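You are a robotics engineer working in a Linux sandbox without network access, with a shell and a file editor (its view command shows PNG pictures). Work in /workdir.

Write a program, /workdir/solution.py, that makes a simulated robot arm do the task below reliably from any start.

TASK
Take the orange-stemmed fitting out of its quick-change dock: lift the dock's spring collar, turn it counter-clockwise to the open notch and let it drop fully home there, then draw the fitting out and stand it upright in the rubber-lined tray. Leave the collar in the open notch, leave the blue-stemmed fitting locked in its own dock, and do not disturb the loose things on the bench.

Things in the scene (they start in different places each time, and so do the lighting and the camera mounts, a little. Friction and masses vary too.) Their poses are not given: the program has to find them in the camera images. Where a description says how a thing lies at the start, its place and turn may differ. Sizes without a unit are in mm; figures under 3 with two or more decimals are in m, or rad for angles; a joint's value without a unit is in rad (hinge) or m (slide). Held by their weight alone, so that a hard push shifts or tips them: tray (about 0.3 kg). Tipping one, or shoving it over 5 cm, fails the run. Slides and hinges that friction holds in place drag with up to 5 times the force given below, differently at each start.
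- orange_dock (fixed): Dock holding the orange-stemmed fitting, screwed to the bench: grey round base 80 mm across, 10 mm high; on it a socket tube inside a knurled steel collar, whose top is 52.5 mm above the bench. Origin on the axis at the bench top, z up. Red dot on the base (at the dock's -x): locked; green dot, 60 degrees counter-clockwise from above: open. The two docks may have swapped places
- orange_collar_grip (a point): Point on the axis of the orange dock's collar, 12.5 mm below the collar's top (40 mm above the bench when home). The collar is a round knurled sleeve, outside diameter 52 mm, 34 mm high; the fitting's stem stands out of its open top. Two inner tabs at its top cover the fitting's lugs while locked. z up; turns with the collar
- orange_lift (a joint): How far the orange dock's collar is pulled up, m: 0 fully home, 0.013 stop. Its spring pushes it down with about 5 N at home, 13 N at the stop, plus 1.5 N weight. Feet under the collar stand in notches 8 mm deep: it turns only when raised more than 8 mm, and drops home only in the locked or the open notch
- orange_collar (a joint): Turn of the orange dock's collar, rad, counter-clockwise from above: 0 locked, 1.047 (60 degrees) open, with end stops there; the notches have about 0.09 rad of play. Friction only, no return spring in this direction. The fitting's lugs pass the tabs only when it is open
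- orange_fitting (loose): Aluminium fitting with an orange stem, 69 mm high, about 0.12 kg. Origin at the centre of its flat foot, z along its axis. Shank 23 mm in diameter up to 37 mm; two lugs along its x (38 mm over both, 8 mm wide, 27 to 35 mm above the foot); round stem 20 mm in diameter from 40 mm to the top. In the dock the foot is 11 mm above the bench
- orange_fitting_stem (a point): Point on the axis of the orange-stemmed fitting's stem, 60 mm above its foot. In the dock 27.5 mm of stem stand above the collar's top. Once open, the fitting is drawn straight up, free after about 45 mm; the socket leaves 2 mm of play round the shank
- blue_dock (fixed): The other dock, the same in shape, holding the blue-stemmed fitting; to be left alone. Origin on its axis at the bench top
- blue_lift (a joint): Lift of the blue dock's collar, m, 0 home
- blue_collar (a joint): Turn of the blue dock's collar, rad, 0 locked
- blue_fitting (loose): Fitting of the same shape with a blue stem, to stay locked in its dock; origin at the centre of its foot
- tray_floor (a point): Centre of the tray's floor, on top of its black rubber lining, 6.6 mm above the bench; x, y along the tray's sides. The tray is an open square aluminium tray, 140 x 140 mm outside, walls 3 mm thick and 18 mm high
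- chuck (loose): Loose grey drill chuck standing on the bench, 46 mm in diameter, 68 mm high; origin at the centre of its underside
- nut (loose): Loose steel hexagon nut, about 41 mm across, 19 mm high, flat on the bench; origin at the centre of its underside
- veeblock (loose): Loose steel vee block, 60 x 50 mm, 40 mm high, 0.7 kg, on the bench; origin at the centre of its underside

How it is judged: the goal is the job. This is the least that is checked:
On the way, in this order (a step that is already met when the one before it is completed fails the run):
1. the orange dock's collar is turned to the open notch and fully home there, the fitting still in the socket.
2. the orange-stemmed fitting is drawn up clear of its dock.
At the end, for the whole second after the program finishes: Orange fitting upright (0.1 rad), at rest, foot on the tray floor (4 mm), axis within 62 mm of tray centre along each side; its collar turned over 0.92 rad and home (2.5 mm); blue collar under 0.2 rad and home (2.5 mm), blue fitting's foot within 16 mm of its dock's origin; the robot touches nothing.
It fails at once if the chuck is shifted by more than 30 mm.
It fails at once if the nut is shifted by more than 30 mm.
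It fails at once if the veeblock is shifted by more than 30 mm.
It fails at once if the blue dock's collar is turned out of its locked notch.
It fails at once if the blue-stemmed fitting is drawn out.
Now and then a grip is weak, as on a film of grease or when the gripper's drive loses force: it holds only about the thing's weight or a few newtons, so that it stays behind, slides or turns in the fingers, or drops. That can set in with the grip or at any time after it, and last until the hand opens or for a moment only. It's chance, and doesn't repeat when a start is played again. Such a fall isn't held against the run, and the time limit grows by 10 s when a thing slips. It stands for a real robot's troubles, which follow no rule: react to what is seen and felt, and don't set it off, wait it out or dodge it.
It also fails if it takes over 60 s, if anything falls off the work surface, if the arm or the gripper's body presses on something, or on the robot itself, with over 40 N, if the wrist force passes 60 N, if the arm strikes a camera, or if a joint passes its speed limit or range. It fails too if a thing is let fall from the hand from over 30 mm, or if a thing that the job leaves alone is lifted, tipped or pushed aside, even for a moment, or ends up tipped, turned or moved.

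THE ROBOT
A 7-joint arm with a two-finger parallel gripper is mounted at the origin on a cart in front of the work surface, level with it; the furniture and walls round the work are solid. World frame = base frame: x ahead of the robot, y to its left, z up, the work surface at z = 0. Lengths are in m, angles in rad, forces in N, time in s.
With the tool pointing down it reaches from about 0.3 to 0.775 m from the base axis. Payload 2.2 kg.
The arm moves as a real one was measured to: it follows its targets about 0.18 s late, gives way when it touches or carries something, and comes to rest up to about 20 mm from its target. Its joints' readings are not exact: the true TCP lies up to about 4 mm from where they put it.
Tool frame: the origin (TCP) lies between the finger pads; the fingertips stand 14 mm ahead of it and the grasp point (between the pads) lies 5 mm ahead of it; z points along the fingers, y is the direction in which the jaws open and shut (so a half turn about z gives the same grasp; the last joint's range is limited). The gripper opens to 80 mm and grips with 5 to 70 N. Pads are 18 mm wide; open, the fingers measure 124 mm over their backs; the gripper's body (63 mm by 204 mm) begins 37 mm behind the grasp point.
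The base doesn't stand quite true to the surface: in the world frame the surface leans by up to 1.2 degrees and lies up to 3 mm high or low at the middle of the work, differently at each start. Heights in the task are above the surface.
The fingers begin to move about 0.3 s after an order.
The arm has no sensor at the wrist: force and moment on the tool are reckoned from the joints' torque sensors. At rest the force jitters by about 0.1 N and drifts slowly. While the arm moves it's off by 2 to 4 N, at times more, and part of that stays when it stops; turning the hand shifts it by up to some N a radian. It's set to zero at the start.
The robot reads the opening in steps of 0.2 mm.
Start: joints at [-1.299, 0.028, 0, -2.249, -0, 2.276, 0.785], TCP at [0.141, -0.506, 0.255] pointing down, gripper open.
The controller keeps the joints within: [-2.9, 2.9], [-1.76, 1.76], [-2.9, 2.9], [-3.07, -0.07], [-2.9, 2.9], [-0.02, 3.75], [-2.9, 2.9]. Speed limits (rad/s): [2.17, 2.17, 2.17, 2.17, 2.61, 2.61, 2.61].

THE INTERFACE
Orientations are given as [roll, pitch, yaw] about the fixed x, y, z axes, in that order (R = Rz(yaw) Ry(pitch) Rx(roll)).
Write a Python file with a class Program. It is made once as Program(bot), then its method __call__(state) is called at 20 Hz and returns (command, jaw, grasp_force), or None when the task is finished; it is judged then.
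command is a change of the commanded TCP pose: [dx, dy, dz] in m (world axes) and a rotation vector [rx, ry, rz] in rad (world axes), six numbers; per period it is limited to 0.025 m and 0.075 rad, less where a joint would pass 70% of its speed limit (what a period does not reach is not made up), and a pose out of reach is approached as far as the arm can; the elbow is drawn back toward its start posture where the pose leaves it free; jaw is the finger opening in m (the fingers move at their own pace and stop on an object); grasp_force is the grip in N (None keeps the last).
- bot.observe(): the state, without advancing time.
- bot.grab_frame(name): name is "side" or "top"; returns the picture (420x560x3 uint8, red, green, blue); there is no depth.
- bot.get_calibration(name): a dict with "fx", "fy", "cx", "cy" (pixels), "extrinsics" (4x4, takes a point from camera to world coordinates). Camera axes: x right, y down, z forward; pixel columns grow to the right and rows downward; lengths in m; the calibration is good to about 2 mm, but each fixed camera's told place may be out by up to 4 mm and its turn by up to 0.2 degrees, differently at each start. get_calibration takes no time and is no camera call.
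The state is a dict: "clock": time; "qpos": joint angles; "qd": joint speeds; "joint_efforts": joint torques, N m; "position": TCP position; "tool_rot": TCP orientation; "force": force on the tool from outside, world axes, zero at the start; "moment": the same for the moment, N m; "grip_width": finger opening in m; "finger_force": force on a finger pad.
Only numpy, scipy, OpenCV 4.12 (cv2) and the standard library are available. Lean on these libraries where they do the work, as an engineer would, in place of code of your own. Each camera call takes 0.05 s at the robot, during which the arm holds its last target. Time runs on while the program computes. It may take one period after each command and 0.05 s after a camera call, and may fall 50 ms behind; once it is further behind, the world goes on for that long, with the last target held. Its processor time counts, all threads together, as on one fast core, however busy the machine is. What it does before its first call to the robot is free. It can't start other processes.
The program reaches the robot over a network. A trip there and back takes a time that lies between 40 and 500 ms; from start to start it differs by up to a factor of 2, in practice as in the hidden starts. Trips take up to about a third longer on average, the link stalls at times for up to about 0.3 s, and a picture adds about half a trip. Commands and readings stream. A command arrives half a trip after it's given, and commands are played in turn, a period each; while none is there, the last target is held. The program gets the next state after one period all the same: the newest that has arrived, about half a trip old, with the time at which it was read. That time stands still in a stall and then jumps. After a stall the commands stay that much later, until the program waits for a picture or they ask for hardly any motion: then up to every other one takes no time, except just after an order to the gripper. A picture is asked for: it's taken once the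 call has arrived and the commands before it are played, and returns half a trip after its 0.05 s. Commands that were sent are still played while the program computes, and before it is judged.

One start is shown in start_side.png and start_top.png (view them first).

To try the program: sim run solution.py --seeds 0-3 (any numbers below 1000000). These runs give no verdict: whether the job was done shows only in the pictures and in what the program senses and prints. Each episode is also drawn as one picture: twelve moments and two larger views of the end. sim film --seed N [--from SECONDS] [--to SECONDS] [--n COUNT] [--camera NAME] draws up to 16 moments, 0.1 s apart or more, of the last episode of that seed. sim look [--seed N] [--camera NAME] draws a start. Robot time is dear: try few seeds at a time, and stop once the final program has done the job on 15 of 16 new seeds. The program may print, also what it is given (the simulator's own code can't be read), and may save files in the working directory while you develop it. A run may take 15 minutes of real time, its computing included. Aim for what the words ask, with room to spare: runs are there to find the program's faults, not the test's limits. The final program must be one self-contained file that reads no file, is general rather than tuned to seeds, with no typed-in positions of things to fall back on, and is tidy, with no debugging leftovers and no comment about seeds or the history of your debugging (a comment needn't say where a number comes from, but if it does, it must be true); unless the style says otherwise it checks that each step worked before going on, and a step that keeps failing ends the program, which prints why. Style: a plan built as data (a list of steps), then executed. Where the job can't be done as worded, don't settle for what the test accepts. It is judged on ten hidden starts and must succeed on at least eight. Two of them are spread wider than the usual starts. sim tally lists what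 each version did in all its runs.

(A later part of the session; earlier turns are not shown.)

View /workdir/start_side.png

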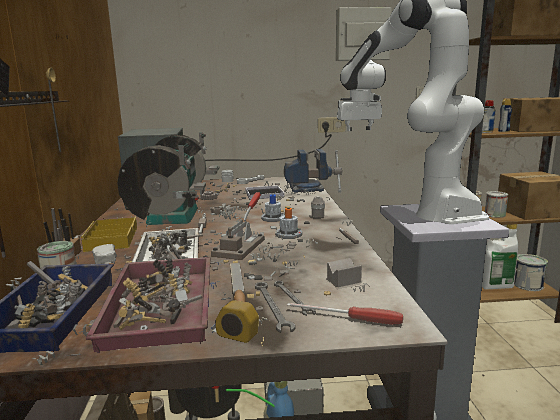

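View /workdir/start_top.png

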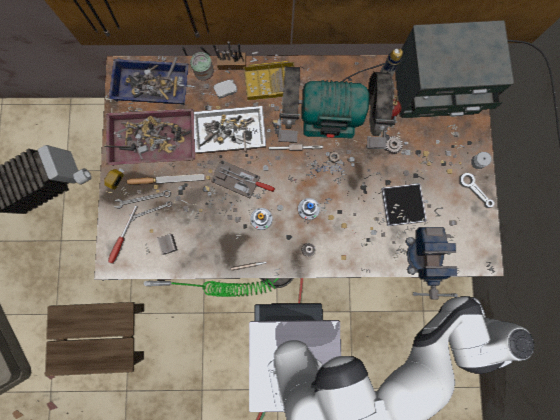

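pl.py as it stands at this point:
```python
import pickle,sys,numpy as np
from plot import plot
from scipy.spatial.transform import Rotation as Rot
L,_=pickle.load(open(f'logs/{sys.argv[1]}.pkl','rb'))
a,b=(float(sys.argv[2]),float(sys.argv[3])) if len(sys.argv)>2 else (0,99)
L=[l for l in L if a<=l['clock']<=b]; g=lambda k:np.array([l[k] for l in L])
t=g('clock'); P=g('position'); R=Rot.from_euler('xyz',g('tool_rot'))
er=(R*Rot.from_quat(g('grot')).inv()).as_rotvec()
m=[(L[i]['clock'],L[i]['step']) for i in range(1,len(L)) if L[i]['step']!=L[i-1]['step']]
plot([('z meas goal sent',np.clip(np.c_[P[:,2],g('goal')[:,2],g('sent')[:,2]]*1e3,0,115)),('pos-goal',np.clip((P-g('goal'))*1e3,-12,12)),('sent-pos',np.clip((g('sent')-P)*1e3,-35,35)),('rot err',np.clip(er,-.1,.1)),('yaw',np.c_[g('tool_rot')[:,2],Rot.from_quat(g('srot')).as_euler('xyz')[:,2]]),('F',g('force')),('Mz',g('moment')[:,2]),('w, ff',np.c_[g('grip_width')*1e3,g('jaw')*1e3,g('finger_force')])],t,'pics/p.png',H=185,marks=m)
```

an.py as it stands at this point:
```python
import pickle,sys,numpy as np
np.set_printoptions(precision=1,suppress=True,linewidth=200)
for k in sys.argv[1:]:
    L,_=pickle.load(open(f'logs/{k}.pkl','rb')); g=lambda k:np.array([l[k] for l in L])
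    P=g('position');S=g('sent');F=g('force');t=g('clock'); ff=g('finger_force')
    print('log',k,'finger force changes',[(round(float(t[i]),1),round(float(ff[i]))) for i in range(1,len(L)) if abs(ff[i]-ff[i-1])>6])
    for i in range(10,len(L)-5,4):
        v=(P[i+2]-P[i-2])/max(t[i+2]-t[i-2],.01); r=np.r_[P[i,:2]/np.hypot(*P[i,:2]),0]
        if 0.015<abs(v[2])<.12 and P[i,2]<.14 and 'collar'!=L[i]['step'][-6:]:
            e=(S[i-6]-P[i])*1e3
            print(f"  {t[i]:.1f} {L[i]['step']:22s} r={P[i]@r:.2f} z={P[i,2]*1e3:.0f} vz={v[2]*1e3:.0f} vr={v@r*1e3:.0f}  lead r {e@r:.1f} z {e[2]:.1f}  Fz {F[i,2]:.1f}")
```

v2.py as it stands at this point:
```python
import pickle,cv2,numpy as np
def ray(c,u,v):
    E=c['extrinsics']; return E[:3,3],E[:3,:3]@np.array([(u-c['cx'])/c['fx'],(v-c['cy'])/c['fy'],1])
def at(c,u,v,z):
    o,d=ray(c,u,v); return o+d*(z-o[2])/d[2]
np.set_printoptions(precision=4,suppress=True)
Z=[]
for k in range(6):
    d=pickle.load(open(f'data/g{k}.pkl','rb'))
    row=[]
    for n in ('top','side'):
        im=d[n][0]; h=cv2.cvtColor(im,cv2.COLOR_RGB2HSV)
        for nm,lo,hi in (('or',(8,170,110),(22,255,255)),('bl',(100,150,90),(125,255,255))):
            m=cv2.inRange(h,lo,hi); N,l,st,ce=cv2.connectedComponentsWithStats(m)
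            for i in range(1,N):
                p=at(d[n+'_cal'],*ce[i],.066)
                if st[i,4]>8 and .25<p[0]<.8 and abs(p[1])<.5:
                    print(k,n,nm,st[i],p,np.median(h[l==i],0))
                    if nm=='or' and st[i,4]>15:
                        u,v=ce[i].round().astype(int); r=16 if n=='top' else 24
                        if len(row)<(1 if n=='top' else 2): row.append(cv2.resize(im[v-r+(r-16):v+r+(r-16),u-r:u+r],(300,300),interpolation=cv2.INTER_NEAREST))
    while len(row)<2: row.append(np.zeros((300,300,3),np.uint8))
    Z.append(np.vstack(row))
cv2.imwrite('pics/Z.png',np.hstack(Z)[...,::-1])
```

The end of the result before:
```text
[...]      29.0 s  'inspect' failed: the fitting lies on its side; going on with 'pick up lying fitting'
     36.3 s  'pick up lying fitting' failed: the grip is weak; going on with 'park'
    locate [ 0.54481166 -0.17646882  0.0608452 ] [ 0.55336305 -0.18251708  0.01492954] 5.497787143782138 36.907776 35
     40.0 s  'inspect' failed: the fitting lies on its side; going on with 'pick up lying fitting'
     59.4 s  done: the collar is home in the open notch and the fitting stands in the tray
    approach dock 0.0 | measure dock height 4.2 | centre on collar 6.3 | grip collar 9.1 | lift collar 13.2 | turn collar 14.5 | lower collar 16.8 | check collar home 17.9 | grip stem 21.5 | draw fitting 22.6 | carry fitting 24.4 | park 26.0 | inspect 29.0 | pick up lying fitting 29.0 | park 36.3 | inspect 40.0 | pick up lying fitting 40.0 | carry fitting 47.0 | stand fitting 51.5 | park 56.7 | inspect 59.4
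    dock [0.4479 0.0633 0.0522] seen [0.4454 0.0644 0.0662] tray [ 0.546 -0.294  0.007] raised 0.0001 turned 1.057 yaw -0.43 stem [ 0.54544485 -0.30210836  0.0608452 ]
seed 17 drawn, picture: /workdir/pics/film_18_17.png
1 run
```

```bash
cd /workdir; cat > fr.py <<'E'
import pickle,sys,cv2,numpy as np
exec(open('part_a.py').read())
out=[]
for k in sys.argv[1:]:
    L,Fr=pickle.load(open(f'logs/{k}.pkl','rb'))
    for n,im,c in Fr[2:]:
        if n=='top':
            v=View(im,c); u,w=find_stem(v,.03).pixel.round().astype(int)
            out.append(cv2.resize(im[w-35:w+35,u-35:u+35],(350,350),interpolation=cv2.INTER_CUBIC))
while len(out)%5: out.append(out[0]*0)
cv2.imwrite('pics/Z.png',np.vstack([np.hstack(out[i:i+5]) for i in range(0,len(out),5)])[...,::-1])
E
python3 fr.py 8 9 10; python3 pl.py 8 33 53; python3 - <<'E'
import pickle
L,_=pickle.load(open('/workdir/logs/10.pkl','rb'))
for l in L:
    if 34.5<l['clock']<37: print(round(l['clock'],2),l['step'],l['position'].round(4),l['force'].round(1),round(l['grip_width'],4),round(l['finger_force'],1))
E
```

View /workdir/pics/Z.png

View /workdir/pics/p.png

```text
34.53 pick up lying fitting [ 0.5576 -0.1889  0.0198] [-0.6  0.1  4.5] 0.044 0.0
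34.58 pick up lying fitting [ 0.5574 -0.1888  0.0186] [-0.4  0.2  4.4] 0.044 0.0
34.63 pick up lying fitting [ 0.5572 -0.1887  0.0168] [-0.1  0.   4.5] 0.044 0.0
34.68 pick up lying fitting [ 0.5569 -0.1886  0.0153] [0.1 0.5 4.4] 0.044 0.0
34.73 pick up lying fitting [ 0.5567 -0.1885  0.0138] [-0.1  0.1  3.9] 0.044 0.0
34.77 pick up lying fitting [ 0.5565 -0.1884  0.0126] [-0.4  0.1  4.2] 0.044 0.0
34.83 pick up lying fitting [ 0.5562 -0.1883  0.0114] [ 0.6 -0.5  9. ] 0.044 2.6
34.88 pick up lying fitting [ 0.5563 -0.1883  0.0114] [ 0.2 -0.6  8.6] 0.044 1.9
34.92 pick up lying fitting [ 0.5563 -0.1884  0.0113] [ 0.1 -0.5  8.4] 0.044 2.1
34.98 pick up lying fitting [ 0.5563 -0.1884  0.0113] [-0.1 -0.5  8.6] 0.044 2.1
35.03 pick up lying fitting [ 0.5563 -0.1884  0.0113] [-0.1 -0.5  9.2] 0.044 2.4
35.08 pick up lying fitting [ 0.5563 -0.1884  0.0112] [ 0.1 -0.5 10.1] 0.044 2.8
35.13 pick up lying fitting [ 0.5563 -0.1884  0.0111] [ 0.1 -0.5 11. ] 0.044 3.3
35.18 pick up lying fitting [ 0.5563 -0.1884  0.011 ] [ 0.2 -0.6 11.7] 0.044 3.6
35.23 pick up lying fitting [ 0.5563 -0.1884  0.011 ] [ 0.3 -0.6 12.4] 0.044 4.0
35.28 pick up lying fitting [ 0.5563 -0.1884  0.0109] [ 0.4 -0.8 13. ] 0.044 4.3
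35.33 pick up lying fitting [ 0.5564 -0.1884  0.0111] [-0.9 -0.1  9.4] 0.044 2.4
35.38 pick up lying fitting [ 0.5565 -0.1885  0.0113] [-0.7  0.1  8.6] 0.044 2.1
35.43 pick up lying fitting [ 0.5565 -0.1885  0.0113] [-0.6 -0.1  8.8] 0.044 2.2
35.48 pick up lying fitting [ 0.5565 -0.1885  0.0113] [-0.7 -0.1  8.7] 0.044 2.2
35.53 pick up lying fitting [ 0.5564 -0.1886  0.0113] [-3.4 -1.3  9. ] 0.0429 2.4
35.58 pick up lying fitting [ 0.5559 -0.1895  0.0111] [-4.7 -0.3  9.4] 0.0393 2.7
35.63 pick up lying fitting [ 0.5555 -0.1905  0.0109] [-4.  -0.7  9.8] 0.0347 2.9
35.68 pick up lying fitting [ 0.5552 -0.1912  0.0108] [-3.8 -0.3 10. ] 0.03 2.9
35.73 pick up lying fitting [ 0.555  -0.1918  0.0108] [-3.3 -0.4  9.7] 0.025 2.7
35.77 pick up lying fitting [ 0.5549 -0.192   0.0108] [-2.8 -0.6  9.2] 0.0209 2.5
35.83 pick up lying fitting [ 0.555  -0.192   0.0109] [-0.7  0.6  8.2] 0.0184 62.6
35.88 pick up lying fitting [ 0.555  -0.1919  0.0109] [-0.9  0.4  8.1] 0.0184 62.7
35.93 pick up lying fitting [ 0.555  -0.1919  0.0109] [-0.8  0.6  8.1] 0.0184 62.7
35.98 pick up lying fitting [ 0.555  -0.1919  0.0109] [-1.2  1.   8.3] 0.0188 36.0
36.03 pick up lying fitting [ 0.555  -0.1919  0.0109] [-1.2  0.9  8.4] 0.0191 13.7
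36.08 pick up lying fitting [ 0.5551 -0.1918  0.0109] [-1.2  0.8  8.3] 0.0191 12.3
36.13 pick up lying fitting [ 0.5551 -0.1918  0.0109] [-1.2  0.8  8.4] 0.0191 12.0
36.18 pick up lying fitting [ 0.5551 -0.1918  0.0109] [-1.2  0.8  8.3] 0.0191 12.0
36.23 pick up lying fitting [ 0.5551 -0.1918  0.0109] [-1.3  0.8  8.3] 0.0191 12.0
36.27 pick up lying fitting [ 0.5551 -0.1918  0.0109] [-1.3  0.8  8.3] 0.0191 12.0
36.33 park [ 0.5551 -0.1918  0.0109] [-1.2  0.8  8.3] 0.0191 12.0
36.38 park [ 0.5551 -0.1918  0.0109] [-1.3  0.9  8.3] 0.0191 12.0
36.43 park [ 0.5551 -0.1918  0.0109] [-1.3  0.8  8.3] 0.0191 12.0
36.48 park [ 0.5551 -0.1918  0.0109] [-1.3  0.8  8.3] 0.0191 12.0
36.53 park [ 0.5551 -0.1918  0.0109] [-1.3  0.8  8.4] 0.0191 12.0
36.58 park [ 0.5551 -0.1918  0.0109] [-1.3  0.8  8.4] 0.0191 12.0
36.63 park [ 0.5551 -0.1918  0.0109] [-1.3  0.8  8.3] 0.0191 12.0
36.68 park [ 0.5551 -0.1918  0.0109] [-1.4  0.7  8.4] 0.0191 12.0
36.73 park [ 0.5551 -0.1917  0.0109] [-0.4  1.4  8.1] 0.02 2.2
36.78 park [ 0.5555 -0.1908  0.0111] [0.8 1.8 7.8] 0.0238 1.8
36.83 park [ 0.5562 -0.1898  0.0112] [0.6 1.6 7.1] 0.0284 1.8
36.88 park [ 0.5567 -0.1889  0.0112] [0.3 2.1 6.9] 0.0325 1.9
36.93 park [ 0.5574 -0.1876  0.0113] [-0.4  0.9  7.3] 0.0375 2.0
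36.98 park [ 0.5579 -0.1869  0.0114] [-1.2 -0.1  7.1] 0.039 1.9
```

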